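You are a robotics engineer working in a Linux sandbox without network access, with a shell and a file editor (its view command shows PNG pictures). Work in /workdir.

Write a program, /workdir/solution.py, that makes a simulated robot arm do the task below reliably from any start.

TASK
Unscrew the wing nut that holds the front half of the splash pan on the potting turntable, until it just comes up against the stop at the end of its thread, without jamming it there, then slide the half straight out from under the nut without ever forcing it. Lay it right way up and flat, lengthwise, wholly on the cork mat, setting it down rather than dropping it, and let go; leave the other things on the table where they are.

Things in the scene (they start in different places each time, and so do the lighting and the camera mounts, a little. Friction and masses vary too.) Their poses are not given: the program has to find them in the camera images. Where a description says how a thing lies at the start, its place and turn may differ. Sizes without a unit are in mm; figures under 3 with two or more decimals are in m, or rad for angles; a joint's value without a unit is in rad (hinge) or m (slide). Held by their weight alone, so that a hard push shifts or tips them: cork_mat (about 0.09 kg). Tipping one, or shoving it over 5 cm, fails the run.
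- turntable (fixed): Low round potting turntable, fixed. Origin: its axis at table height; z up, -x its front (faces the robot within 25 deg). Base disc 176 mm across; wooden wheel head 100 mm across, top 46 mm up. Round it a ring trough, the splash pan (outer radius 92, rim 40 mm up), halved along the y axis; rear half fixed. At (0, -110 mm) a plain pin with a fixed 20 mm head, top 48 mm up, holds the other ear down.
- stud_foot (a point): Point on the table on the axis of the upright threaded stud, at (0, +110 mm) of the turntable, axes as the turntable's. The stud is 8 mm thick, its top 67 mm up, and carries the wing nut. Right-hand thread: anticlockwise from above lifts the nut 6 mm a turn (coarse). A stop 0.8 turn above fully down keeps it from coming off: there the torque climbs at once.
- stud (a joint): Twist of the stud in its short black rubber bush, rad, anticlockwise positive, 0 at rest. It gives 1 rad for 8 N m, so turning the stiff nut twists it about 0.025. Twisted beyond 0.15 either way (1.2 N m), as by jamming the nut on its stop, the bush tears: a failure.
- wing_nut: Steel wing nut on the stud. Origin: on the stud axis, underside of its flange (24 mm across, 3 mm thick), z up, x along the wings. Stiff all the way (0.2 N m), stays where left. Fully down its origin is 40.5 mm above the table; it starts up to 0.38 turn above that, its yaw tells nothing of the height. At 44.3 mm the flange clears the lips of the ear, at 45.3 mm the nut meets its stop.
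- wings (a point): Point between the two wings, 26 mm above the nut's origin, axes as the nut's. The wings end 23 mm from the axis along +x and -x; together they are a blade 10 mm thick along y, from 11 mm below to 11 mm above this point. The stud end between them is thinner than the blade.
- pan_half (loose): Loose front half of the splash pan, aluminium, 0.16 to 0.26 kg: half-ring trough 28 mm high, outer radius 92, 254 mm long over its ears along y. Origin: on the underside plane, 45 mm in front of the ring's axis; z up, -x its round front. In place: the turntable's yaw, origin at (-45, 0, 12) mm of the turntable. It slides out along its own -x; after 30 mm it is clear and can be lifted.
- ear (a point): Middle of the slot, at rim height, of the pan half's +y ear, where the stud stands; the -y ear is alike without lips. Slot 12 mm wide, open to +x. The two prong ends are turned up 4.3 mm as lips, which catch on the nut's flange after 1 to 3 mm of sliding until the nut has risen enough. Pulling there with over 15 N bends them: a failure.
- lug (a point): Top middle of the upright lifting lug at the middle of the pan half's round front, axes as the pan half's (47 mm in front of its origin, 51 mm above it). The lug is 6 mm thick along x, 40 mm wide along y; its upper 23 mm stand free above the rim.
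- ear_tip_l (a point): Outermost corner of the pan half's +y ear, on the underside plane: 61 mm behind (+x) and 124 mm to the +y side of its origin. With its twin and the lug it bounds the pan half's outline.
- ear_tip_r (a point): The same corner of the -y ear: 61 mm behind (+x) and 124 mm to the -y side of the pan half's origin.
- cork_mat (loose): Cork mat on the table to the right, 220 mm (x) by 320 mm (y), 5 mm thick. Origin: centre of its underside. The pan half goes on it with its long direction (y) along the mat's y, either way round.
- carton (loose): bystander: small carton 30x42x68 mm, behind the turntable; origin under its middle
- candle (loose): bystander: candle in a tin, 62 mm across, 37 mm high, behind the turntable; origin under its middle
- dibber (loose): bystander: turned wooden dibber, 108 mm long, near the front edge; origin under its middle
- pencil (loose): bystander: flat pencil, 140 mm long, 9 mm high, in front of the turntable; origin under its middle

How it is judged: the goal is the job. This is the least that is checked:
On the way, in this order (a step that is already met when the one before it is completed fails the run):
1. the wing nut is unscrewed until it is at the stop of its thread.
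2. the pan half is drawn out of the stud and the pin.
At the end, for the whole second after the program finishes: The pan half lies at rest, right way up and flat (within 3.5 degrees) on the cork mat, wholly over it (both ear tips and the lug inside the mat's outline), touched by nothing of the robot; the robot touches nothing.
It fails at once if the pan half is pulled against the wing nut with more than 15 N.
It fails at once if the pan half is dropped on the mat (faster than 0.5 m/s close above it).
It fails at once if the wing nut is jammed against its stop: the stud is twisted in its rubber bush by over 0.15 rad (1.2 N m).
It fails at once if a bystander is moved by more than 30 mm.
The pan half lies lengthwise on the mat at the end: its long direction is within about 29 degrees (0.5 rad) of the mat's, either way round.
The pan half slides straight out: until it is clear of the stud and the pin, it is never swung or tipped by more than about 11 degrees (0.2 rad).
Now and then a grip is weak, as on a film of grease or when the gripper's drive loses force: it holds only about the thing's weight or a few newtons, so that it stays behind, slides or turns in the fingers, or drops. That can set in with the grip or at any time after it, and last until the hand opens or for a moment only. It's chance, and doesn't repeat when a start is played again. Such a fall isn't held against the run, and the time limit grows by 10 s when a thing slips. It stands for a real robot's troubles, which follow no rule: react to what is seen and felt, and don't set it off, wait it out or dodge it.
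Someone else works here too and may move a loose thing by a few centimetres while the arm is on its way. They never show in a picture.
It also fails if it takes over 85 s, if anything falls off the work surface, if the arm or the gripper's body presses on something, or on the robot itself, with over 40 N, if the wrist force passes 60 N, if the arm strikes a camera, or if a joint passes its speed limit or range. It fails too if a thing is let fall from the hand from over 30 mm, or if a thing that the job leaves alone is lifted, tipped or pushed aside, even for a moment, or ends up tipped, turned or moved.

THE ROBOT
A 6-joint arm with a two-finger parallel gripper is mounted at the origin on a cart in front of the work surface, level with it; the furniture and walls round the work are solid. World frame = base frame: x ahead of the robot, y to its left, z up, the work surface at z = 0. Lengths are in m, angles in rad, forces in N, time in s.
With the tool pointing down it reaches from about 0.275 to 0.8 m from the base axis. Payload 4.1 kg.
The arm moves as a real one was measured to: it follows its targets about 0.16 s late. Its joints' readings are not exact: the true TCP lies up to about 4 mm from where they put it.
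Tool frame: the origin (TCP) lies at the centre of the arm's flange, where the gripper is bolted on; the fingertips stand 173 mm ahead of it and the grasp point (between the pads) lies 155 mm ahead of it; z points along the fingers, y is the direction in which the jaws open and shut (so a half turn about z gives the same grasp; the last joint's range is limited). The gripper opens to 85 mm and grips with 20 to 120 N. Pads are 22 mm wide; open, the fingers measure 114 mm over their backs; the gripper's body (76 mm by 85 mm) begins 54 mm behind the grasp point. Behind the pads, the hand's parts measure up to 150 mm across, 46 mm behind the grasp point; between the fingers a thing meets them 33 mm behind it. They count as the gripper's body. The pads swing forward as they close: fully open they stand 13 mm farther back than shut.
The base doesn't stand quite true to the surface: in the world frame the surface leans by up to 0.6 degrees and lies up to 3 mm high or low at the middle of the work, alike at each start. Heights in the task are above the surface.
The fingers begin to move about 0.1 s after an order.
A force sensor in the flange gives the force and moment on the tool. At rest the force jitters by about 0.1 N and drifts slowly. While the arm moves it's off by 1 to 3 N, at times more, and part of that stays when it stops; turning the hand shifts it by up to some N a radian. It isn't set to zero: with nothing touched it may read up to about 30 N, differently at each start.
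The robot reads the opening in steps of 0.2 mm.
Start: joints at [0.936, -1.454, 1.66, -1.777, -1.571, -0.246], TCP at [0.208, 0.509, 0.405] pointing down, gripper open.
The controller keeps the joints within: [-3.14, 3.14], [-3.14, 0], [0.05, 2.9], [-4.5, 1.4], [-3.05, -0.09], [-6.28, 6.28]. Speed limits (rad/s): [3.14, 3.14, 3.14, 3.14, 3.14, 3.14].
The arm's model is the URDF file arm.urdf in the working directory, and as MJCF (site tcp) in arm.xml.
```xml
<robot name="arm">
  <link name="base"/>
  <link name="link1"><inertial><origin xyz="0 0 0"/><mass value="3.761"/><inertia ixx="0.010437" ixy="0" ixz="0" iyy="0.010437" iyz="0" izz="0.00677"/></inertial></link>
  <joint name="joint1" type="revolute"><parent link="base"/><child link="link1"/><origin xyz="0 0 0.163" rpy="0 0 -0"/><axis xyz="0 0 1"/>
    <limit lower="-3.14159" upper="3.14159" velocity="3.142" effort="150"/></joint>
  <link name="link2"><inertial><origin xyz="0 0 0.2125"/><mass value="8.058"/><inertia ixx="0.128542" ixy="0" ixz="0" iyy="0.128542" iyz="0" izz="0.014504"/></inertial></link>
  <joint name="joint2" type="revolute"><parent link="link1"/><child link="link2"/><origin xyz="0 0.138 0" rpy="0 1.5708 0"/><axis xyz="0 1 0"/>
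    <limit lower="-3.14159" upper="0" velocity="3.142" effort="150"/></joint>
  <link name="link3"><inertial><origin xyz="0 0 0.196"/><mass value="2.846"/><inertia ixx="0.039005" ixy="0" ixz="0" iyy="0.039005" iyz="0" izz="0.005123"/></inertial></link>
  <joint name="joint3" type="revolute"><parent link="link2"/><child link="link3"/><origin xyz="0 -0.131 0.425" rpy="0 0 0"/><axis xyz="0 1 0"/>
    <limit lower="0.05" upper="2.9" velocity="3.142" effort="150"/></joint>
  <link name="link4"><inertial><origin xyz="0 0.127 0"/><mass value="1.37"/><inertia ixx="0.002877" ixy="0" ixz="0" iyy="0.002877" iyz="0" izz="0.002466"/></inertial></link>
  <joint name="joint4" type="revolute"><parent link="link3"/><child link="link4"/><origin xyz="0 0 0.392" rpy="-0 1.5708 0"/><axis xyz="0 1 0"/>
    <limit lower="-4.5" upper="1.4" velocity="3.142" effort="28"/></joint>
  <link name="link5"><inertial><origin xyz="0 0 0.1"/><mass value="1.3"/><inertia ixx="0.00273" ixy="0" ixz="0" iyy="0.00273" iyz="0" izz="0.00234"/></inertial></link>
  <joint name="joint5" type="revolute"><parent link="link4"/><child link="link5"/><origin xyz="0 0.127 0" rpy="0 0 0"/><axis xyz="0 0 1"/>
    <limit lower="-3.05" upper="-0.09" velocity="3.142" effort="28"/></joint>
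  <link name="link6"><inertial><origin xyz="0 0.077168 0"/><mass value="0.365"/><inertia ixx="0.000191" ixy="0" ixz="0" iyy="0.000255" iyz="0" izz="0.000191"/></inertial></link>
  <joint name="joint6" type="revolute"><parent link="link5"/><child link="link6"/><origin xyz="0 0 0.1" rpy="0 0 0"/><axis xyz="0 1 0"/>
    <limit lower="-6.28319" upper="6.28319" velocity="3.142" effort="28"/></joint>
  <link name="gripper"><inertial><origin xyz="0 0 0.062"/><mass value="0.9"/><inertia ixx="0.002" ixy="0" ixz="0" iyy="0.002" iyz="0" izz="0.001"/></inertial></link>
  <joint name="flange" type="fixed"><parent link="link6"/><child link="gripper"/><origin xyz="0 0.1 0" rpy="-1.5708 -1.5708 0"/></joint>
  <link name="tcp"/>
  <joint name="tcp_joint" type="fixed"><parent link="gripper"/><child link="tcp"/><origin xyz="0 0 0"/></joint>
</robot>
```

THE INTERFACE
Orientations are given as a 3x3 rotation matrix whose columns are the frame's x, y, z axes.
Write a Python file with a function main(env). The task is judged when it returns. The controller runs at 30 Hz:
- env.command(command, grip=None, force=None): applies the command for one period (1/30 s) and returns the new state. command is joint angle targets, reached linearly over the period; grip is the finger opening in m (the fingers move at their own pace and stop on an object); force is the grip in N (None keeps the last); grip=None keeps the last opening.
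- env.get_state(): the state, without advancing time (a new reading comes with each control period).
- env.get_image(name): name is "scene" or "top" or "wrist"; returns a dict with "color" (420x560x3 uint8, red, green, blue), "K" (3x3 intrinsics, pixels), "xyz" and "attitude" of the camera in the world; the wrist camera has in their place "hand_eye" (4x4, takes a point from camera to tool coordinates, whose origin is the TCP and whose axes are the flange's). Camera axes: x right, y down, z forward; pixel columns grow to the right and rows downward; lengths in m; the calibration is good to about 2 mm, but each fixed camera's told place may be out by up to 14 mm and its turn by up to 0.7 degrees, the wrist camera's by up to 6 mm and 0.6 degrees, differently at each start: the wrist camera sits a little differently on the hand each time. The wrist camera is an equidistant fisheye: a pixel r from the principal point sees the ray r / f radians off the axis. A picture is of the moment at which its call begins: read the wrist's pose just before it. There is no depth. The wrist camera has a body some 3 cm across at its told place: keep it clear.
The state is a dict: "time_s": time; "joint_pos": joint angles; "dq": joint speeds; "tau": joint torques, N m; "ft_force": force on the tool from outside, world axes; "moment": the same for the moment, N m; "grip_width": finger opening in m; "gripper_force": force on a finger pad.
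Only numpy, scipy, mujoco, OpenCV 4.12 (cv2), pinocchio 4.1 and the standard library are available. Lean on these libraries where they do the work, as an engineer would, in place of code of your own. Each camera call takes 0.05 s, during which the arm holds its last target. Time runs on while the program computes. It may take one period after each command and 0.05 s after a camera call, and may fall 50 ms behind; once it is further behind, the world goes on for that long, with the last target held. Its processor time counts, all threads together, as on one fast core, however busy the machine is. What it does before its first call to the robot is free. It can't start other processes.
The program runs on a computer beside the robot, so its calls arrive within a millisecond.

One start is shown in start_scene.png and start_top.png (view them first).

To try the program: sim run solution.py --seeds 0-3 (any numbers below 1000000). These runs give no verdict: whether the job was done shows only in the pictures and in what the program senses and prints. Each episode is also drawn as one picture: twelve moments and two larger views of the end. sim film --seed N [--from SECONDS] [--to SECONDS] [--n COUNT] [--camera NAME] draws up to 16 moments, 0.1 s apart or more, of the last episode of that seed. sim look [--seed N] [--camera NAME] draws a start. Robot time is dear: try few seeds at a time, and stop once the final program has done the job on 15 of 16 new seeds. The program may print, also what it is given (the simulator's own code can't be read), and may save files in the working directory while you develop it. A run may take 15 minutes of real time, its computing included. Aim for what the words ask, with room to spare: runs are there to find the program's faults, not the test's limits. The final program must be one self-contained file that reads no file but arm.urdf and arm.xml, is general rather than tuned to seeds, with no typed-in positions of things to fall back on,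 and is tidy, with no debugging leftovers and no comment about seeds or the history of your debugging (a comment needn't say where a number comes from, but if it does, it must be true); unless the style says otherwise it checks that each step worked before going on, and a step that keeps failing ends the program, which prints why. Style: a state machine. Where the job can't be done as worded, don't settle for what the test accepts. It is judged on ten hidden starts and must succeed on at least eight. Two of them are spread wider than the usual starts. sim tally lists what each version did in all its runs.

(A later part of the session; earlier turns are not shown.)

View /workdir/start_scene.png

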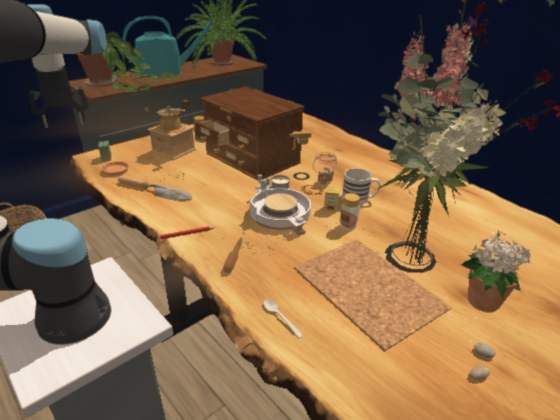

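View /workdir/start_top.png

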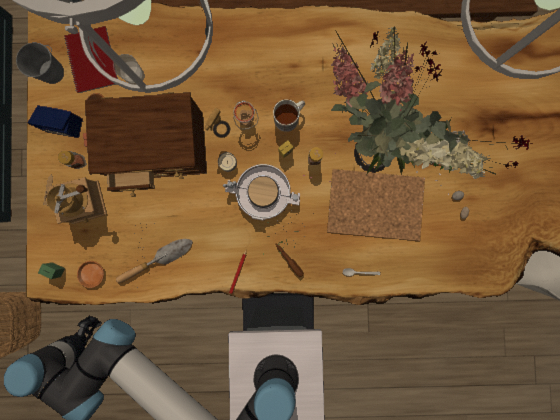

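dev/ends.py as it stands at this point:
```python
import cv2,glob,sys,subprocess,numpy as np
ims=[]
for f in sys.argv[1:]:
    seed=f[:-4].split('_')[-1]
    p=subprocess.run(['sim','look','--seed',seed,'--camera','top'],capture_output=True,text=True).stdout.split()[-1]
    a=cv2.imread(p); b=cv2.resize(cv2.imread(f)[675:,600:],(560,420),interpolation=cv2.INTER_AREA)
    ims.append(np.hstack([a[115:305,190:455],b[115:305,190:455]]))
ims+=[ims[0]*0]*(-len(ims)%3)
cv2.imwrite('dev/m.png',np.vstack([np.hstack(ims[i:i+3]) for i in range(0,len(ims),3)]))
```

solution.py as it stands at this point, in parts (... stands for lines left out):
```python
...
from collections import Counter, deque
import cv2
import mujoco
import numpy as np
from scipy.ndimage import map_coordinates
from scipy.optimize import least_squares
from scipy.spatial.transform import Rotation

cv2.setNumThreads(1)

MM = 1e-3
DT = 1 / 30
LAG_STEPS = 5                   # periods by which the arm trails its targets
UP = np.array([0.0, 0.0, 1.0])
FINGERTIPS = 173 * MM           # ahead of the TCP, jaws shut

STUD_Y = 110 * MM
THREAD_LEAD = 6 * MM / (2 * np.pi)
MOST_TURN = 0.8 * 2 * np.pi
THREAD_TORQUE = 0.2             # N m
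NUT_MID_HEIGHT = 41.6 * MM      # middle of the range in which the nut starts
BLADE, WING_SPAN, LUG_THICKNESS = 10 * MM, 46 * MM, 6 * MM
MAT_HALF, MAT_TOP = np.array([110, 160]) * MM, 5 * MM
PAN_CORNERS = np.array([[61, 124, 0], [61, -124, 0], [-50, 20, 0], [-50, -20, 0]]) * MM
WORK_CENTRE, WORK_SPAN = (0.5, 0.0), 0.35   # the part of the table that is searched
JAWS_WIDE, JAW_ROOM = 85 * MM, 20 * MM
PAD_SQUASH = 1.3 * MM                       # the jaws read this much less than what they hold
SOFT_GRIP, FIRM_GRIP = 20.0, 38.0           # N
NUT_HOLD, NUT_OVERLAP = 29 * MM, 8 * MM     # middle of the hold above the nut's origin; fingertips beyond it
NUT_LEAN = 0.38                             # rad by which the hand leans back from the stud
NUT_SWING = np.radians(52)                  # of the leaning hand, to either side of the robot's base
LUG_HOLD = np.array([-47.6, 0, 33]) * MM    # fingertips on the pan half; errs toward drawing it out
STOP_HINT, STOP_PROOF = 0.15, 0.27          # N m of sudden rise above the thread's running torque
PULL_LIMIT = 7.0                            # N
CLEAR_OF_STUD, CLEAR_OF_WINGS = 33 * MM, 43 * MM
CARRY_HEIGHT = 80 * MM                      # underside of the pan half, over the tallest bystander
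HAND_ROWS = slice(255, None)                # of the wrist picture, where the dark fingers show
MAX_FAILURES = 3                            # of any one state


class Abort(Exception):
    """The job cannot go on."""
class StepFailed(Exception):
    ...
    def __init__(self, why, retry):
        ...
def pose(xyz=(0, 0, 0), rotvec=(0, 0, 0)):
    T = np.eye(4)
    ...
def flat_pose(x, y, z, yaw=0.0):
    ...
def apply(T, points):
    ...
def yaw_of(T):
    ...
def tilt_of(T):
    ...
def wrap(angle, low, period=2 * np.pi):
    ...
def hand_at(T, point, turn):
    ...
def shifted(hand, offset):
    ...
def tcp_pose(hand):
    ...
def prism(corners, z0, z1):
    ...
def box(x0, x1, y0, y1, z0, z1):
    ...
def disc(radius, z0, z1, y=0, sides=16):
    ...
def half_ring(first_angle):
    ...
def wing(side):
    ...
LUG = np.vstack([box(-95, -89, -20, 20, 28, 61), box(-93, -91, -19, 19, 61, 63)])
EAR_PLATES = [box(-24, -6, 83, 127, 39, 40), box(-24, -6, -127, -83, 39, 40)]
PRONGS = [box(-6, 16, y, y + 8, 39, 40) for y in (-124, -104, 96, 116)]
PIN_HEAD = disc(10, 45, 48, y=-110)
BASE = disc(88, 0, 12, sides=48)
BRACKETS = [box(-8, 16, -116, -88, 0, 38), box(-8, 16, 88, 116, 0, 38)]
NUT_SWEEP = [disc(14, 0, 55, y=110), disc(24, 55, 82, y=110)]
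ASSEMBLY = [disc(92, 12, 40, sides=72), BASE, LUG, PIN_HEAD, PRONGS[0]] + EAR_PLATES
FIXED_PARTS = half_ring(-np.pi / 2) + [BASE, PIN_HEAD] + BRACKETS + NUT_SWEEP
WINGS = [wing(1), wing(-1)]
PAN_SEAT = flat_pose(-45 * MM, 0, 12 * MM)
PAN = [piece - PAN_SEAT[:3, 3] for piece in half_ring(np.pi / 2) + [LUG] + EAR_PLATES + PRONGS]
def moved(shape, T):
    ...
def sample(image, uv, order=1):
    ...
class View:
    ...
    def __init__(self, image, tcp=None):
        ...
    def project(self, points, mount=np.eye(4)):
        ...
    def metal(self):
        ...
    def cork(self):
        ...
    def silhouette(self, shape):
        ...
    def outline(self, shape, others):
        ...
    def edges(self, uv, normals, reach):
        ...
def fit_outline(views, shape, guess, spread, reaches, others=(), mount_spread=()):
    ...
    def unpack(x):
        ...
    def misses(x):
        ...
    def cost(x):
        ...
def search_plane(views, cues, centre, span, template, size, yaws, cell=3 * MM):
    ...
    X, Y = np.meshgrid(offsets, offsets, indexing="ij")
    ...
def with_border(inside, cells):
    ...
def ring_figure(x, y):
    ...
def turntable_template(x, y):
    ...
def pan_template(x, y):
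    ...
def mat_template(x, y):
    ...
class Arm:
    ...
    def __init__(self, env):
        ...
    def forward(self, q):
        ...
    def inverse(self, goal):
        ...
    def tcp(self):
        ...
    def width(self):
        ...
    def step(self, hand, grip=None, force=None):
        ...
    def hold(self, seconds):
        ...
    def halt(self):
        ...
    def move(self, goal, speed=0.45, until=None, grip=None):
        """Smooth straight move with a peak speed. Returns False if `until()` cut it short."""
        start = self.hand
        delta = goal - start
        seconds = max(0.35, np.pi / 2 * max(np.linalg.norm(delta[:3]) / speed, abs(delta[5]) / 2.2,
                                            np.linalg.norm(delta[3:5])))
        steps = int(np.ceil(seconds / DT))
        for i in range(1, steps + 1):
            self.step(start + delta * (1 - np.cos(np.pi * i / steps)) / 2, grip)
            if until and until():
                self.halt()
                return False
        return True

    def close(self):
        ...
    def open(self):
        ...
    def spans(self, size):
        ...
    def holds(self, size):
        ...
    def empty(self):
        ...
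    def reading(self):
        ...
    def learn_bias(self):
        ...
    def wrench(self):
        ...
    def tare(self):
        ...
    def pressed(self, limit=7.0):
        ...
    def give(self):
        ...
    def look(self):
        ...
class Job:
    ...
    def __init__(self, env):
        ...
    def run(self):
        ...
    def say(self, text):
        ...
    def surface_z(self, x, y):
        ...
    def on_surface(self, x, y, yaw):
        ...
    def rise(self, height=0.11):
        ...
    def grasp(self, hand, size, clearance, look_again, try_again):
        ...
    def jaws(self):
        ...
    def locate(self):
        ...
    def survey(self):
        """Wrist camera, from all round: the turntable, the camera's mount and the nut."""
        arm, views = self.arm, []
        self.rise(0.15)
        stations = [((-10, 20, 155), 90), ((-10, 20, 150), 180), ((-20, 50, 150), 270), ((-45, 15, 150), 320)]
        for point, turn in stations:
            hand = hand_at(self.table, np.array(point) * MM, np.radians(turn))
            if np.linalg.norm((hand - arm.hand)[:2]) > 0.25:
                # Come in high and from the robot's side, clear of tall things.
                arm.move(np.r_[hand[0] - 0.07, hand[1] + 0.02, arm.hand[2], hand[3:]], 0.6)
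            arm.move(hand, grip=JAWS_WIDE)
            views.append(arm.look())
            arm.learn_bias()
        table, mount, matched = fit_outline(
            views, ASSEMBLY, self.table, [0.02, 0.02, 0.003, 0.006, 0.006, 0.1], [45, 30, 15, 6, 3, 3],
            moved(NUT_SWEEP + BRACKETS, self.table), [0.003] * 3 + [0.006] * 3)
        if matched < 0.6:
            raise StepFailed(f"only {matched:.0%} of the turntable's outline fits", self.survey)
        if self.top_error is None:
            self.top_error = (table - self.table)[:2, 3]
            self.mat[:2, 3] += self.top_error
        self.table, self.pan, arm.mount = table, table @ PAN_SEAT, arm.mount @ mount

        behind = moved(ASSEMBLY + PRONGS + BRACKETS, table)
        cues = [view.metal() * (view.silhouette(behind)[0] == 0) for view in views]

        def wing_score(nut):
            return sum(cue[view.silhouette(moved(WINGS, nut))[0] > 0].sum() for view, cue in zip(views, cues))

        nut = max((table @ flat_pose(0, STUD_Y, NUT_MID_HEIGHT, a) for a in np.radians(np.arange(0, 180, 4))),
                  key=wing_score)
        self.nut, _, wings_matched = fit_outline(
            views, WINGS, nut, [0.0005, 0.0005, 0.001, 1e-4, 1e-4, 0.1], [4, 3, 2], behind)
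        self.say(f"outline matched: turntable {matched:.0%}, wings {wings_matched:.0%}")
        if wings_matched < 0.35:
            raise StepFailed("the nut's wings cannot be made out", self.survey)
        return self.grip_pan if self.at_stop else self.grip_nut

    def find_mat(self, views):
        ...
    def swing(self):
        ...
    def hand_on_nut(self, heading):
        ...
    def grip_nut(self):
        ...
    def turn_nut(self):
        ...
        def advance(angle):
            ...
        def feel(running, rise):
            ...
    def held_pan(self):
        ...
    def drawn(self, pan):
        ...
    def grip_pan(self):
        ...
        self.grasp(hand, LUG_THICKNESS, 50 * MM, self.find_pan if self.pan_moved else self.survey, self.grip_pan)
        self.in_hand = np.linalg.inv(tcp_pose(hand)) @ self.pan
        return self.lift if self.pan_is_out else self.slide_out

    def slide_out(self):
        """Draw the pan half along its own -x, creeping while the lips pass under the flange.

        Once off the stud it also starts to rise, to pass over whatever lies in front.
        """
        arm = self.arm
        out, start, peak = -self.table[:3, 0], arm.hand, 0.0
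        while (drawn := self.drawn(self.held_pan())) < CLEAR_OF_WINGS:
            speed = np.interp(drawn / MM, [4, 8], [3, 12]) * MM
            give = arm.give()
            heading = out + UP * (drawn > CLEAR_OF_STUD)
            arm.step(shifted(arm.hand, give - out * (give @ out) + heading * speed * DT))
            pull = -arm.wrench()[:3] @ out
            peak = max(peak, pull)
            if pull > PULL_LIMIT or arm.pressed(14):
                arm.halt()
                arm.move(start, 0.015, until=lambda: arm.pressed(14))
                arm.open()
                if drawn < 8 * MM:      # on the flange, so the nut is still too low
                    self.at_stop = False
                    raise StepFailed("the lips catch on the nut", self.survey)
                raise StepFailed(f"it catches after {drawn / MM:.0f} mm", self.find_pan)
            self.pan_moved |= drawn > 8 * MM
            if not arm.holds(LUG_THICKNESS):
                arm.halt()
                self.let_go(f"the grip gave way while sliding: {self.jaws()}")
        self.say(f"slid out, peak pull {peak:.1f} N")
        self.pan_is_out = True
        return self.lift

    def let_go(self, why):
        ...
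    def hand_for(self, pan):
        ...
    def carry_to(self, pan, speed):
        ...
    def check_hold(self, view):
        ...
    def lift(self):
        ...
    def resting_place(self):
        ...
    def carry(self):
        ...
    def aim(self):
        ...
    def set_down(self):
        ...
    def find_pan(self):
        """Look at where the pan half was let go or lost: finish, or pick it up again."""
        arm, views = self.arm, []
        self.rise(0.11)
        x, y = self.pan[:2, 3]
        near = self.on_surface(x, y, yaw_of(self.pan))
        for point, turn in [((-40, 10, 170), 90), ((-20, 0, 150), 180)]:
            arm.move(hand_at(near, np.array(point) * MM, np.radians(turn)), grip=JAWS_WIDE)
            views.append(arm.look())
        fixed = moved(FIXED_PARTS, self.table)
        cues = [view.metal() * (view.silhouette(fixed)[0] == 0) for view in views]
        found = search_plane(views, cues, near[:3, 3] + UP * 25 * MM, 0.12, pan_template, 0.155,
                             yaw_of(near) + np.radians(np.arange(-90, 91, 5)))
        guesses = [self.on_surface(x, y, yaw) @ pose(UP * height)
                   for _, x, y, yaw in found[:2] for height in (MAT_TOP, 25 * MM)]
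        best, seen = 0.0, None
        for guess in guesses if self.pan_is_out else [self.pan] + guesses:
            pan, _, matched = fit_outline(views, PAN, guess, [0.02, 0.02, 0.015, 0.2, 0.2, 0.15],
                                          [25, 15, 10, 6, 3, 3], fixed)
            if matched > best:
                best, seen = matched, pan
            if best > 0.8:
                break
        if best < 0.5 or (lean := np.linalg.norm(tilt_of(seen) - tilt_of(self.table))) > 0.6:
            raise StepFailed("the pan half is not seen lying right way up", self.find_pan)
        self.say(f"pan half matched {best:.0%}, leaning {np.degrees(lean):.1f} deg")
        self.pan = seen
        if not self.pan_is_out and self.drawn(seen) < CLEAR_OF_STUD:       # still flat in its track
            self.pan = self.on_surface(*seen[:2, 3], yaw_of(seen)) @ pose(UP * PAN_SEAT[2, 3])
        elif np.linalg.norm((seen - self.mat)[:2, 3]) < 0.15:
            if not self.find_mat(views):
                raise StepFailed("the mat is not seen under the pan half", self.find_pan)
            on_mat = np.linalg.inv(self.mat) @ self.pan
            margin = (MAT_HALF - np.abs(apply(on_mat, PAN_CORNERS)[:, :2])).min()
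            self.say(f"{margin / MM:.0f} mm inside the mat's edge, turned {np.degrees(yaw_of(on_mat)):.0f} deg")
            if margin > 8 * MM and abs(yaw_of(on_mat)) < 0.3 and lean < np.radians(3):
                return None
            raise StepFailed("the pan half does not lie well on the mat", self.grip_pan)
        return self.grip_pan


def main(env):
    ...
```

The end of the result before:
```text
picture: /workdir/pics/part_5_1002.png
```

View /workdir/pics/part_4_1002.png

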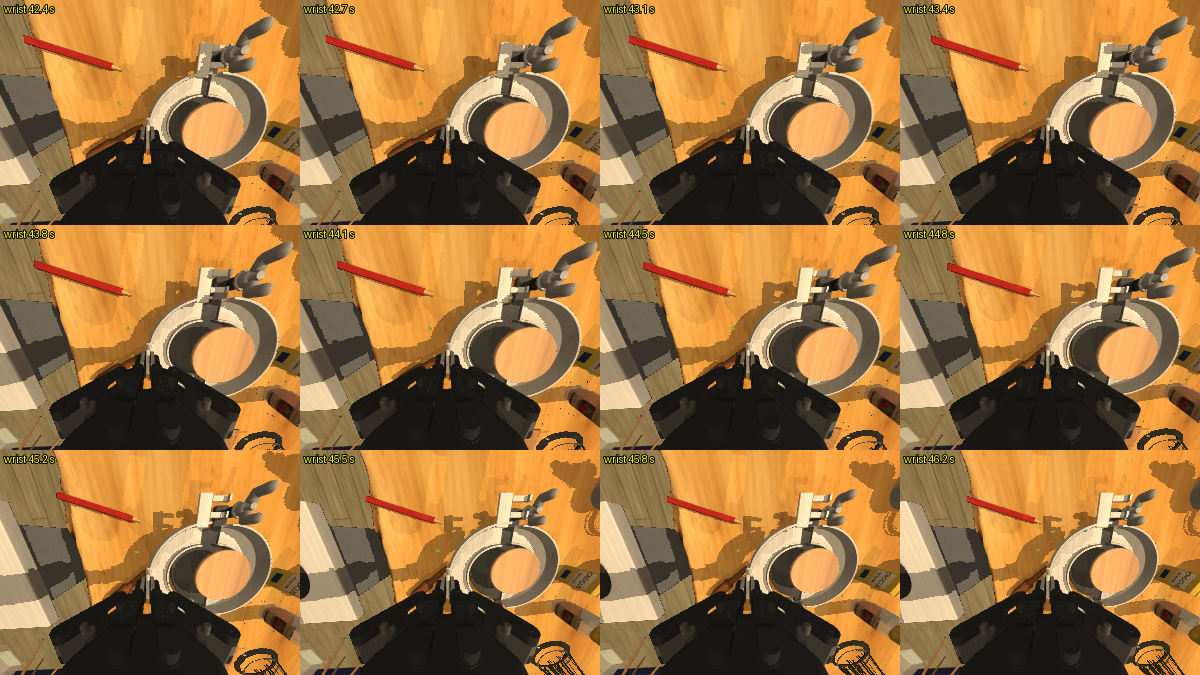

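```bash
cd /workdir; cp solution.py dev/v17.py; python3 - <<'E'
s=open('solution.py').read()
def rep(a,b):
    global s
    assert s.count(a)==1,a
    s=s.replace(a,b)
rep("CLEAR_OF_STUD, CLEAR_OF_WINGS = 33 * MM, 43 * MM\n","CLEAR_OF_STUD, CLEAR_OF_WINGS = 30 * MM, 43 * MM\nPRONG_END, UNDER_WINGS = np.array([61, 110, 28]) * MM, 50 * MM     # on the pan half; its height above the table\n")
rep("Once off the stud it also starts to rise, to pass over whatever lies in front.","Once off the stud it steps up as far as the wings allow, to pass over whatever lies in front.")
rep('''            give = arm.give()
            heading = out + UP * (drawn > CLEAR_OF_STUD)
''','''            give = arm.give()
            prong_height = apply(np.linalg.inv(self.table) @ self.held_pan(), PRONG_END)[2]
            heading = UP if drawn > CLEAR_OF_STUD and prong_height < UNDER_WINGS else out
''')
rep("if not self.pan_is_out and self.drawn(seen) < CLEAR_OF_STUD:       #","if not self.pan_is_out and self.drawn(seen) < CLEAR_OF_STUD + 3 * MM:      #")
open('solution.py','w').write(s)
E
F='seed|peaks|failed|stop|slid |touch|leaning|inside|done|Error'; sim run solution.py --seeds 1002 | grep -E "$F"; sim tally | tail -1
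```

```text
seed 1002: ran (58.57 s, 0.63 s of it while the program computed)
  peaks (forces smoothed over 0.04 s; joint_speed as a share of its limit): {'wrist_N': 7.86, 'joint_speed': 0.75}
     35.7 s  turned 0.68 turn, at the stop: the torque rose by 0.29 N m
     45.7 s  slid out, peak pull 1.7 N
     54.2 s  touched down +2.2 mm from the expected height
     57.0 s  pan half matched 88%, leaning 0.7 deg
     57.0 s  35 mm inside the mat's edge, turned 0 deg
     57.0 s  done: the pan half lies on the mat
seed 1002 drawn, picture: /workdir/pics/film_62_1002.png
version 18, solution.py as it stands: 1 runs, on seeds 1002; peak wrist force 8 N, highest fall 0 mm, largest shift of a thing to be left alone 0 mm
```

```bash
cd /workdir; python3 - <<'E'
s=open('solution.py').read()
a="if not self.pan_is_out and self.drawn(seen) < CLEAR_OF_STUD + 3 * MM:      #"
assert a in s
s=s.replace(a,"if not self.pan_is_out and lean < np.radians(4):       #")
open('solution.py','w').write(s)
E
F='^seed|peaks|failed|stop|slid |touch|leaning|inside|done|Error'; for r in 3000-3003 3004-3007 3008-3011 3012-3015; do sim run solution.py --seeds $r > dev/h$r.txt; grep -E "$F" dev/h$r.txt | grep -v drawn | cut -c1-170 | sed 's/(forces.*limit)//'; sim tally | tail -1; done; python3 dev/ends.py $(cat dev/h30*.txt | grep drawn | awk '{print $NF}')
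```

View /workdir/dev/m.png

```text
seed 3000: ran (61.72 s, 0.75 s of it while the program computed)
  peaks : {'wrist_N': 7.15, 'joint_speed': 0.74}; upsets: ['cork_mat was moved 17 mm at 51.9 s']
     37.9 s  turned 0.80 turn, at the stop: the torque rose by 0.28 N m
     48.9 s  slid out, peak pull 2.4 N
     57.3 s  touched down +2.7 mm from the expected height
     60.1 s  pan half matched 88%, leaning 0.7 deg
     60.1 s  34 mm inside the mat's edge, turned 2 deg
     60.1 s  done: the pan half lies on the mat
seed 3001: ran (46.35 s, 0.72 s of it while the program computed)
  peaks : {'wrist_N': 6.23, 'joint_speed': 0.77}
     23.0 s  turned 0.45 turn, at the stop: the torque rose by 0.29 N m
     33.3 s  slid out, peak pull 2.4 N
     42.0 s  touched down +3.6 mm from the expected height
     44.8 s  pan half matched 85%, leaning 1.2 deg
     44.8 s  35 mm inside the mat's edge, turned -0 deg
     44.8 s  done: the pan half lies on the mat
seed 3002: ran (59.12 s, 0.72 s of it while the program computed)
  peaks : {'wrist_N': 9.71, 'joint_speed': 0.75}
     35.3 s  turned 0.69 turn, at the stop: the torque rose by 0.28 N m
     45.9 s  slid out, peak pull 2.3 N
     54.8 s  touched down +2.9 mm from the expected height
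     57.6 s  pan half matched 88%, leaning 0.8 deg
     57.6 s  33 mm inside the mat's edge, turned 0 deg
     57.6 s  done: the pan half lies on the mat
seed 3003: ran (50.99 s, 0.76 s of it while the program computed)
  peaks : {'wrist_N': 8.45, 'joint_speed': 0.76}
     27.0 s  turned 0.51 turn, at the stop: the torque rose by 0.27 N m
     37.5 s  slid out, peak pull 2.1 N
     46.6 s  touched down +3.1 mm from the expected height
     49.4 s  pan half matched 86%, leaning 0.8 deg
     49.4 s  33 mm inside the mat's edge, turned 0 deg
     49.4 s  done: the pan half lies on the mat
version 19, solution.py as it stands: 4 runs, on seeds 3000-3003; peak wrist force 10 N, highest fall 0 mm, largest shift of a thing to be left alone 0 mm
seed 3004: ran (58.14 s, 0.71 s of it while the program computed)
  peaks : {'wrist_N': 7.37, 'joint_speed': 0.76}
     34.3 s  turned 0.66 turn, at the stop: the torque rose by 0.29 N m
     44.8 s  slid out, peak pull 1.2 N
     53.8 s  touched down +4.8 mm from the expected height
     56.6 s  pan half matched 87%, leaning 1.4 deg
     56.6 s  32 mm inside the mat's edge, turned 2 deg
     56.6 s  done: the pan half lies on the mat
seed 3005: ran (50.86 s, 0.62 s of it while the program computed)
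  peaks : {'wrist_N': 8.17, 'joint_speed': 0.75}; upsets: ['cork_mat was moved 35 mm at 41.1 s']
     27.6 s  turned 0.51 turn, at the stop: the torque rose by 0.29 N m
     37.8 s  slid out, peak pull 2.5 N
     46.5 s  touched down +2.9 mm from the expected height
     49.3 s  pan half matched 87%, leaning 0.6 deg
     49.3 s  36 mm inside the mat's edge, turned 0 deg
     49.3 s  done: the pan half lies on the mat
seed 3006: ran (63.79 s, 0.82 s of it while the program computed)
  peaks : {'wrist_N': 6.33, 'joint_speed': 0.75}; upsets: ['cork_mat was moved 27 mm at 54.1 s']
     33.6 s  turned 0.60 turn, at the stop: the torque rose by 0.29 N m
     42.4 s  slide_out failed: the grip gave way while sliding: jaws at 5.7 mm, 10 N
     45.0 s  pan half matched 94%, leaning 1.1 deg
     51.1 s  slid out, peak pull 0.5 N
     59.4 s  touched down +2.7 mm from the expected height
     62.2 s  pan half matched 90%, leaning 0.8 deg
     62.2 s  36 mm inside the mat's edge, turned 0 deg
     62.2 s  done: the pan half lies on the mat
seed 3007: ran (60.91 s, 0.68 s of it while the program computed)
  peaks : {'wrist_N': 4.87, 'joint_speed': 0.74}; upsets: ['cork_mat was moved 22 mm at 51.2 s']
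     37.9 s  turned 0.78 turn, at the stop: the torque rose by 0.28 N m
     48.0 s  slid out, peak pull 1.9 N
     56.5 s  touched down +2.9 mm from the expected height
     59.4 s  pan half matched 85%, leaning 0.9 deg
     59.4 s  36 mm inside the mat's edge, turned 0 deg
     59.4 s  done: the pan half lies on the mat
version 19, solution.py as it stands: 8 runs, on seeds 3000-3007; peak wrist force 10 N, highest fall 0 mm, largest shift of a thing to be left alone 0 mm
seed 3008: ran (54.15 s, 0.65 s of it while the program computed)
  peaks : {'wrist_N': 7.67, 'joint_speed': 0.75}; upsets: ['cork_mat was moved 26 mm at 44.4 s']
     30.2 s  turned 0.63 turn, at the stop: the torque rose by 0.27 N m
     40.9 s  slid out, peak pull 1.9 N
     49.8 s  touched down +2.7 mm from the expected height
     52.6 s  pan half matched 84%, leaning 0.6 deg
     52.6 s  36 mm inside the mat's edge, turned 0 deg
     52.6 s  done: the pan half lies on the mat
seed 3009: ran (50.9 s, 0.7 s of it while the program computed)
  peaks : {'wrist_N': 7.54, 'joint_speed': 0.74}; upsets: ['cork_mat was moved 21 mm at 40.8 s']
     27.1 s  turned 0.50 turn, at the stop: the torque rose by 0.27 N m
     37.7 s  slid out, peak pull 1.8 N
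     46.5 s  touched down +2.9 mm from the expected height
     49.4 s  pan half matched 88%, leaning 0.9 deg
     49.4 s  35 mm inside the mat's edge, turned 0 deg
     49.4 s  done: the pan half lies on the mat
seed 3010: ran (56.24 s, 0.64 s of it while the program computed)
  peaks : {'wrist_N': 6.67, 'joint_speed': 0.75}; upsets: ['cork_mat was moved 18 mm at 46.1 s']
     33.5 s  turned 0.57 turn, at the stop: the torque rose by 0.29 N m
     43.4 s  slid out, peak pull 1.0 N
     51.9 s  touched down +1.7 mm from the expected height
     54.7 s  pan half matched 86%, leaning 0.9 deg
     54.7 s  35 mm inside the mat's edge, turned 2 deg
     54.7 s  done: the pan half lies on the mat
seed 3011: ran (51.96 s, 0.66 s of it while the program computed)
  peaks : {'wrist_N': 8.79, 'joint_speed': 0.74}; upsets: ['cork_mat was moved 27 mm at 42.0 s']
     29.4 s  turned 0.57 turn, at the stop: the torque rose by 0.27 N m
     39.5 s  slid out, peak pull 2.0 N
     47.6 s  touched down +2.0 mm from the expected height
     50.4 s  pan half matched 90%, leaning 0.7 deg
     50.4 s  33 mm inside the mat's edge, turned 0 deg
     50.4 s  done: the pan half lies on the mat
version 19, solution.py as it stands: 12 runs, on seeds 3000-3011; peak wrist force 10 N, highest fall 0 mm, largest shift of a thing to be left alone 0 mm
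seed 3012: ran (49.87 s, 0.73 s of it while the program computed)
  peaks : {'wrist_N': 7.44, 'joint_speed': 0.75}
     27.2 s  turned 0.46 turn, at the stop: the torque rose by 0.29 N m
     37.1 s  slid out, peak pull 1.2 N
     45.5 s  touched down +2.2 mm from the expected height
     48.3 s  pan half matched 88%, leaning 0.7 deg
     48.3 s  36 mm inside the mat's edge, turned 0 deg
     48.3 s  done: the pan half lies on the mat
seed 3013: ran (58.7 s, 0.67 s of it while the program computed)
  peaks : {'wrist_N': 8.62, 'joint_speed': 0.74}
     36.0 s  turned 0.69 turn, at the stop: the torque rose by 0.28 N m
     46.0 s  slid out, peak pull 1.1 N
     54.3 s  touched down +2.0 mm from the expected height
     57.2 s  pan half matched 87%, leaning 0.8 deg
     57.2 s  35 mm inside the mat's edge, turned 2 deg
     57.2 s  done: the pan half lies on the mat
seed 3014: ran (7.28 s, 0.22 s of it while the program computed)
  peaks : {'wrist_N': 2.08, 'joint_speed': 0.72}
    stopped: the arm cannot reach [ 0.483 -0.041  0.323] within its limits
seed 3015: ran (55.53 s, 0.69 s of it while the program computed)
  peaks : {'wrist_N': 7.5, 'joint_speed': 0.74}; upsets: ['cork_mat was moved 17 mm at 45.5 s']
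     31.6 s  turned 0.69 turn, at the stop: the torque rose by 0.27 N m
     42.5 s  slid out, peak pull 1.8 N
     51.2 s  touched down +2.9 mm from the expected height
     54.0 s  pan half matched 89%, leaning 0.9 deg
     54.0 s  34 mm inside the mat's edge, turned -0 deg
     54.0 s  done: the pan half lies on the mat
version 19, solution.py as it stands: 16 runs, on seeds 3000-3015; peak wrist force 10 N, highest fall 0 mm, largest shift of a thing to be left alone 0 mm
```

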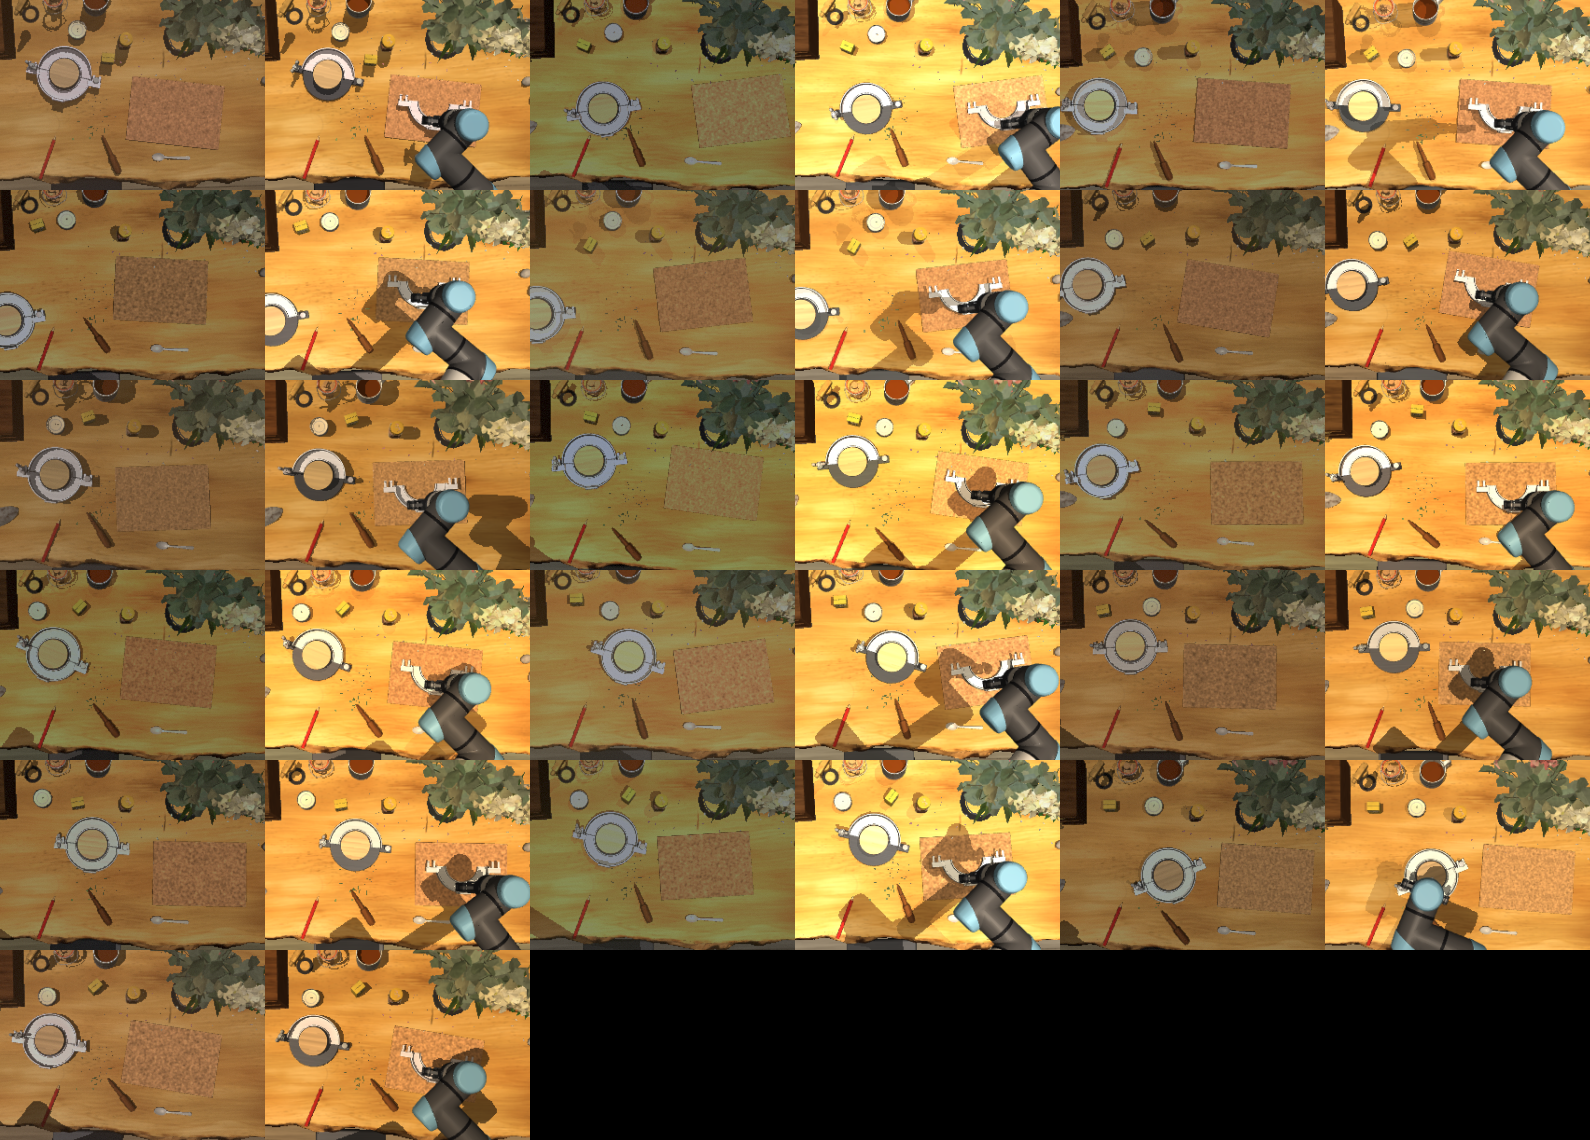

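```bash
cd /workdir; python3 - <<'E'
s=open('solution.py').read()
a="""            hand = hand_at(self.table, np.array(point) * MM, np.radians(turn))
"""
assert s.count(a)==1
s=s.replace(a,a+"            hand[5] = min(hand[5], np.arctan2(hand[1], hand[0]) + MOST_YAW)\n")
a="FINGERTIPS = 173"
s=s.replace(a,"MOST_YAW = 5.6                  # of the hand beyond its bearing from the base, within the last joint's range\n"+a)
open('solution.py','w').write(s)
E
cat > dev/kin.py <<'E'
import sys; sys.path.insert(0,'.')
from solution import *
class Env:
    def __init__(s): s.q=np.array([0.936,-1.454,1.66,-1.777,-1.571,-0.246]); s.v=0; s.lo=s.q.copy(); s.hi=s.q.copy()
    def get_state(s): return dict(time_s=0,joint_pos=s.q,ft_force=np.zeros(3),moment=np.zeros(3),grip_width=.0047,gripper_force=40)
    def command(s,q,grip=None,force=None):
        s.v=max(s.v,abs(q-s.q).max()*30); s.q=q; s.lo=np.minimum(s.lo,q); s.hi=np.maximum(s.hi,q); return s.get_state()
import solution,io,contextlib
class Stop(Exception): pass
def nofit(*a,**k): raise Stop
solution.fit_outline=nofit
Arm.look=lambda s:None; Arm.holds=lambda s,z:True; Arm.open=lambda s:None; Job.check_hold=lambda s,v:True; Job.find_mat=lambda s,v:True; Job.say=lambda s,t:None
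rng=np.random.default_rng(0); bad=0; V=0; lo=[];hi=[]
for i in range(60):
    e=Env(); j=Job(e); c=lambda a,b: rng.choice([a,b,rng.uniform(a,b)])
    t=(c(.42,.68),c(-.12,.30),0,c(-.6,.6)); m=(c(.38,.62),c(-.48,-.2),0,c(-.45,.45)); j.table=flat_pose(*t); j.mat=flat_pose(*m); st='survey'
    try:
        try: j.survey()
        except Stop: pass
        j.nut=j.table@flat_pose(0,STUD_Y,.0416,rng.uniform(0,3.14)); j.pan=j.table@PAN_SEAT
        for st in 'grip_nut turn_nut grip_nut turn_nut grip_pan slide_out lift carry set_down'.split(): getattr(j,st)()
        st='find'
        try: j.find_pan()
        except AttributeError: pass
    except Abort as r: bad+=1; print(st,np.round(t,2),np.round(m,2),r,e.q.round(2))
    V=max(V,e.v); lo.append(e.lo); hi.append(e.hi)
print(bad,V,np.min(lo,0).round(2),np.max(hi,0).round(2))
E
python3 dev/kin.py
```

```text
survey [0.42 0.3  0.   0.6 ] [ 0.38 -0.22  0.   -0.45] the arm cannot reach [0.269 0.42  0.405] within its limits [ 0.76 -1.56  1.78 -1.78 -1.57 -0.85]
survey [0.42 0.3  0.   0.6 ] [ 0.5  -0.48  0.   -0.37] the arm cannot reach [0.269 0.42  0.405] within its limits [ 0.76 -1.56  1.78 -1.78 -1.57 -0.85]
survey [0.42 0.22 0.   0.6 ] [ 0.43 -0.38  0.    0.45] the arm cannot reach [0.257 0.404 0.405] within its limits [ 0.76 -1.6   1.81 -1.78 -1.57 -0.75]
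survey [0.42 0.29 0.   0.6 ] [ 0.6  -0.48  0.    0.18] the arm cannot reach [0.261 0.428 0.405] within its limits [ 0.78 -1.55  1.77 -1.78 -1.57 -0.75]
survey [0.42 0.17 0.   0.6 ] [ 0.52 -0.48  0.    0.06] the arm cannot reach [0.273 0.344 0.405] within its limits [ 0.64 -1.7   1.9  -1.78 -1.57 -1.01]
survey [0.42 0.3  0.   0.57] [ 0.38 -0.37  0.   -0.45] the arm cannot reach [0.265 0.427 0.405] within its limits [ 0.78 -1.55  1.77 -1.78 -1.57 -0.78]
survey [0.44 0.22 0.   0.6 ] [ 0.38 -0.38  0.    0.45] the arm cannot reach [0.264 0.408 0.405] within its limits [ 0.76 -1.59  1.8  -1.78 -1.57 -0.75]
7 2.99120840314274 [-1.24 -2.16  1.02 -2.86 -1.84 -5.95] [ 0.94 -0.75  2.71 -1.63 -1.19 -0.25]
```

```bash
cd /workdir; python3 - <<'E'
s=open('solution.py').read()
i=s.index("        seconds = max(0.35"); j=s.index("        steps = int(np.ceil")
s=s[:i]+'''        bearing = np.arctan2(goal[1], goal[0]) - np.arctan2(start[1], start[0])
        twist = max(abs(delta[5]), abs(delta[5] - bearing))     # the last joint also undoes the base's turn
        seconds = max(0.35, np.pi / 2 * max(np.linalg.norm(delta[:3]) / speed, twist / 2.2, np.linalg.norm(delta[3:5])))
'''+s[j:]
open('solution.py','w').write(s)
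E
python3 dev/kin.py; awk 'length>120' solution.py
```

```text
0 2.780717659595777 [-1.24 -2.19  1.02 -2.85 -1.85 -5.95] [ 0.94 -0.74  2.71 -1.63 -1.19 -0.25]
```

```bash
cd /workdir; F='^seed|peaks|failed|stop|slid |touch|leaning|inside|done|Error'; for r in 3014 4000-4003 4004-4007 4008-4011 4012-4015; do sim run solution.py --seeds $r > dev/i$r.txt; grep -E "$F" dev/i$r.txt | grep -v drawn | cut -c1-190 | sed 's/(forces.*limit)//'; done; sim tally | tail -1; python3 dev/ends.py $(cat dev/i*.txt | grep drawn | awk '{print $NF}')
```

View /workdir/dev/m.png

```text
seed 3014: ran (60.73 s, 0.67 s of it while the program computed)
  peaks : {'wrist_N': 6.49, 'joint_speed': 0.78}; upsets: ['cork_mat was moved 22 mm at 50.5 s']
     37.5 s  turned 0.74 turn, at the stop: the torque rose by 0.27 N m
     41.4 s  grip_pan failed: no firm hold: jaws at 5.9 mm, 8 N
     48.2 s  slid out, peak pull 1.9 N
     56.4 s  touched down +1.7 mm from the expected height
     59.2 s  pan half matched 87%, leaning 0.6 deg
     59.2 s  35 mm inside the mat's edge, turned 2 deg
     59.2 s  done: the pan half lies on the mat
seed 4000: ran (58.88 s, 0.68 s of it while the program computed)
  peaks : {'wrist_N': 8.73, 'joint_speed': 0.75}; upsets: ['cork_mat was moved 28 mm at 49.1 s']
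     36.0 s  turned 0.70 turn, at the stop: the torque rose by 0.29 N m
     46.1 s  slid out, peak pull 1.7 N
     54.5 s  touched down +2.7 mm from the expected height
     57.3 s  pan half matched 88%, leaning 0.8 deg
     57.3 s  34 mm inside the mat's edge, turned 0 deg
     57.3 s  done: the pan half lies on the mat
seed 4001: ran (53.22 s, 0.72 s of it while the program computed)
  peaks : {'wrist_N': 8.25, 'joint_speed': 0.74}
     29.4 s  turned 0.58 turn, at the stop: the torque rose by 0.30 N m
     40.1 s  slid out, peak pull 1.7 N
     48.9 s  touched down +3.6 mm from the expected height
     51.7 s  pan half matched 84%, leaning 0.8 deg
     51.7 s  35 mm inside the mat's edge, turned 0 deg
     51.7 s  done: the pan half lies on the mat
seed 4002: ran (51.06 s, 0.72 s of it while the program computed)
  peaks : {'wrist_N': 6.59, 'joint_speed': 0.76}; upsets: ['cork_mat was moved 17 mm at 41.1 s']
     27.8 s  turned 0.50 turn, at the stop: the torque rose by 0.27 N m
     38.0 s  slid out, peak pull 1.8 N
     46.7 s  touched down +3.6 mm from the expected height
     49.5 s  pan half matched 88%, leaning 0.7 deg
     49.5 s  36 mm inside the mat's edge, turned 0 deg
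     49.5 s  done: the pan half lies on the mat
seed 4003: ran (52.4 s, 1.0 s of it while the program computed)
  peaks : {'wrist_N': 9.23, 'joint_speed': 0.74}
     29.4 s  turned 0.57 turn, at the stop: the torque rose by 0.27 N m
     39.8 s  slid out, peak pull 1.2 N
     47.7 s  touched down +2.7 mm from the expected height
     50.5 s  pan half matched 80%, leaning 0.8 deg
     50.5 s  35 mm inside the mat's edge, turned 2 deg
     50.5 s  done: the pan half lies on the mat
seed 4004: ran (48.35 s, 0.68 s of it while the program computed)
  peaks : {'wrist_N': 5.94, 'joint_speed': 0.74}; upsets: ['cork_mat was moved 32 mm at 38.1 s']
     24.0 s  turned 0.51 turn, at the stop: the torque rose by 0.28 N m
     35.0 s  slid out, peak pull 2.1 N
     44.0 s  touched down +2.9 mm from the expected height
     46.8 s  pan half matched 90%, leaning 0.9 deg
     46.8 s  33 mm inside the mat's edge, turned 0 deg
     46.8 s  done: the pan half lies on the mat
seed 4005: ran (60.04 s, 0.68 s of it while the program computed)
  peaks : {'wrist_N': 7.16, 'joint_speed': 0.76}
     36.4 s  turned 0.73 turn, at the stop: the torque rose by 0.28 N m
     47.0 s  slid out, peak pull 1.7 N
     55.7 s  touched down +3.4 mm from the expected height
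     58.5 s  pan half matched 87%, leaning 0.6 deg
     58.5 s  35 mm inside the mat's edge, turned 2 deg
     58.5 s  done: the pan half lies on the mat
seed 4006: ran (59.07 s, 0.7 s of it while the program computed)
  peaks : {'wrist_N': 6.83, 'joint_speed': 0.75}
     35.5 s  turned 0.68 turn, at the stop: the torque rose by 0.28 N m
     45.5 s  slid out, peak pull 2.0 N
     54.6 s  touched down +4.5 mm from the expected height
     57.5 s  pan half matched 89%, leaning 1.1 deg
     57.5 s  36 mm inside the mat's edge, turned 0 deg
     57.5 s  done: the pan half lies on the mat
seed 4007: ran (51.23 s, 0.66 s of it while the program computed)
  peaks : {'wrist_N': 5.45, 'joint_speed': 0.76}; upsets: ['cork_mat was moved 26 mm at 41.4 s']
     27.6 s  turned 0.51 turn, at the stop: the torque rose by 0.27 N m
     38.0 s  slid out, peak pull 1.7 N
     46.9 s  touched down +2.7 mm from the expected height
     49.7 s  pan half matched 91%, leaning 1.0 deg
     49.7 s  35 mm inside the mat's edge, turned 2 deg
     49.7 s  done: the pan half lies on the mat
seed 4008: ran (51.01 s, 0.61 s of it while the program computed)
  peaks : {'wrist_N': 9.22, 'joint_speed': 0.75}; upsets: ['cork_mat was moved 23 mm at 41.4 s']
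     28.1 s  turned 0.52 turn, at the stop: the torque rose by 0.28 N m
     38.2 s  slid out, peak pull 1.2 N
     46.6 s  touched down +2.0 mm from the expected height
     49.5 s  pan half matched 90%, leaning 0.7 deg
     49.5 s  34 mm inside the mat's edge, turned 0 deg
     49.5 s  done: the pan half lies on the mat
seed 4009: ran (50.79 s, 0.69 s of it while the program computed)
  peaks : {'wrist_N': 6.2, 'joint_speed': 0.76}
     27.9 s  turned 0.50 turn, at the stop: the torque rose by 0.28 N m
     38.3 s  slid out, peak pull 1.9 N
     46.5 s  touched down +2.0 mm from the expected height
     49.3 s  pan half matched 88%, leaning 0.7 deg
     49.3 s  34 mm inside the mat's edge, turned 2 deg
     49.3 s  done: the pan half lies on the mat
seed 4010: ran (55.37 s, 0.73 s of it while the program computed)
  peaks : {'wrist_N': 7.2, 'joint_speed': 0.76}; upsets: ['cork_mat was moved 19 mm at 45.5 s']
     32.7 s  turned 0.71 turn, at the stop: the torque rose by 0.28 N m
     43.0 s  slid out, peak pull 1.9 N
     51.0 s  touched down +2.2 mm from the expected height
     53.8 s  pan half matched 88%, leaning 0.7 deg
     53.8 s  36 mm inside the mat's edge, turned 0 deg
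     53.8 s  done: the pan half lies on the mat
seed 4011: ran (59.32 s, 0.68 s of it while the program computed)
  peaks : {'wrist_N': 7.72, 'joint_speed': 0.76}; upsets: ['cork_mat was moved 21 mm at 49.6 s']
     36.0 s  turned 0.71 turn, at the stop: the torque rose by 0.27 N m
     46.2 s  slid out, peak pull 1.5 N
     55.0 s  touched down +3.8 mm from the expected height
     57.8 s  pan half matched 83%, leaning 0.8 deg
     57.8 s  35 mm inside the mat's edge, turned 2 deg
     57.8 s  done: the pan half lies on the mat
seed 4012: ran (47.54 s, 0.68 s of it while the program computed)
  peaks : {'wrist_N': 6.48, 'joint_speed': 0.75}
     23.4 s  turned 0.48 turn, at the stop: the torque rose by 0.27 N m
     34.3 s  slid out, peak pull 0.9 N
     43.1 s  touched down +3.1 mm from the expected height
     46.0 s  pan half matched 89%, leaning 0.7 deg
     46.0 s  34 mm inside the mat's edge, turned 0 deg
     46.0 s  done: the pan half lies on the mat
seed 4013: ran (59.6 s, 0.7 s of it while the program computed)
  peaks : {'wrist_N': 7.74, 'joint_speed': 0.77}
     36.6 s  turned 0.72 turn, at the stop: the torque rose by 0.28 N m
     47.0 s  slid out, peak pull 2.4 N
     55.2 s  touched down +1.7 mm from the expected height
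     58.0 s  pan half matched 85%, leaning 0.7 deg
     58.0 s  36 mm inside the mat's edge, turned 0 deg
     58.0 s  done: the pan half lies on the mat
seed 4014: ran (53.83 s, 0.7 s of it while the program computed)
  peaks : {'wrist_N': 5.74, 'joint_speed': 0.77}; upsets: ['cork_mat was moved 34 mm at 44.8 s']
     31.1 s  turned 0.64 turn, at the stop: the torque rose by 0.28 N m
     41.6 s  slid out, peak pull 1.9 N
     49.5 s  touched down +8.0 mm from the expected height
     52.3 s  pan half matched 87%, leaning 1.4 deg
     52.3 s  35 mm inside the mat's edge, turned 0 deg
     52.3 s  done: the pan half lies on the mat
seed 4015: ran (52.61 s, 0.64 s of it while the program computed)
  peaks : {'wrist_N': 6.85, 'joint_speed': 0.75}
     30.1 s  turned 0.59 turn, at the stop: the torque rose by 0.27 N m
     40.2 s  slid out, peak pull 1.3 N
     48.2 s  touched down +2.4 mm from the expected height
     51.0 s  pan half matched 88%, leaning 0.9 deg
     51.0 s  35 mm inside the mat's edge, turned 2 deg
     51.0 s  done: the pan half lies on the mat
version 20, solution.py as it stands: 17 runs, on seeds 3014,4000-4015; peak wrist force 9 N, highest fall 0 mm, largest shift of a thing to be left alone 1 mm
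```

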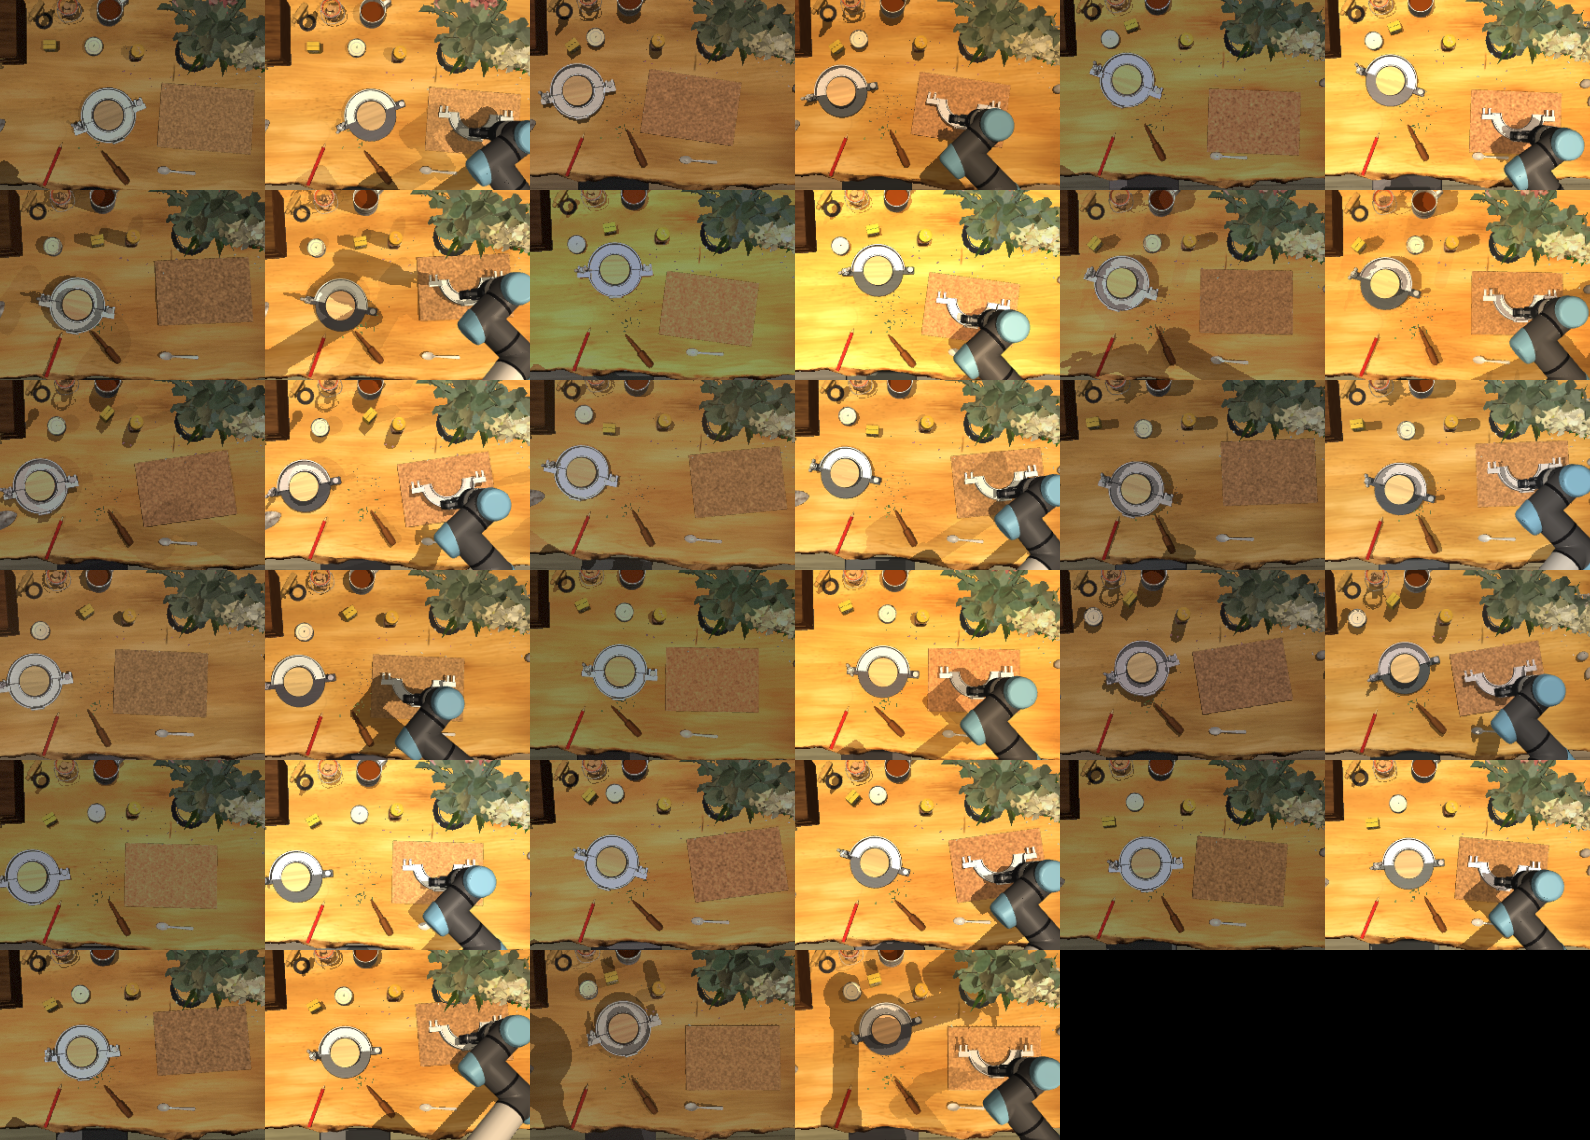

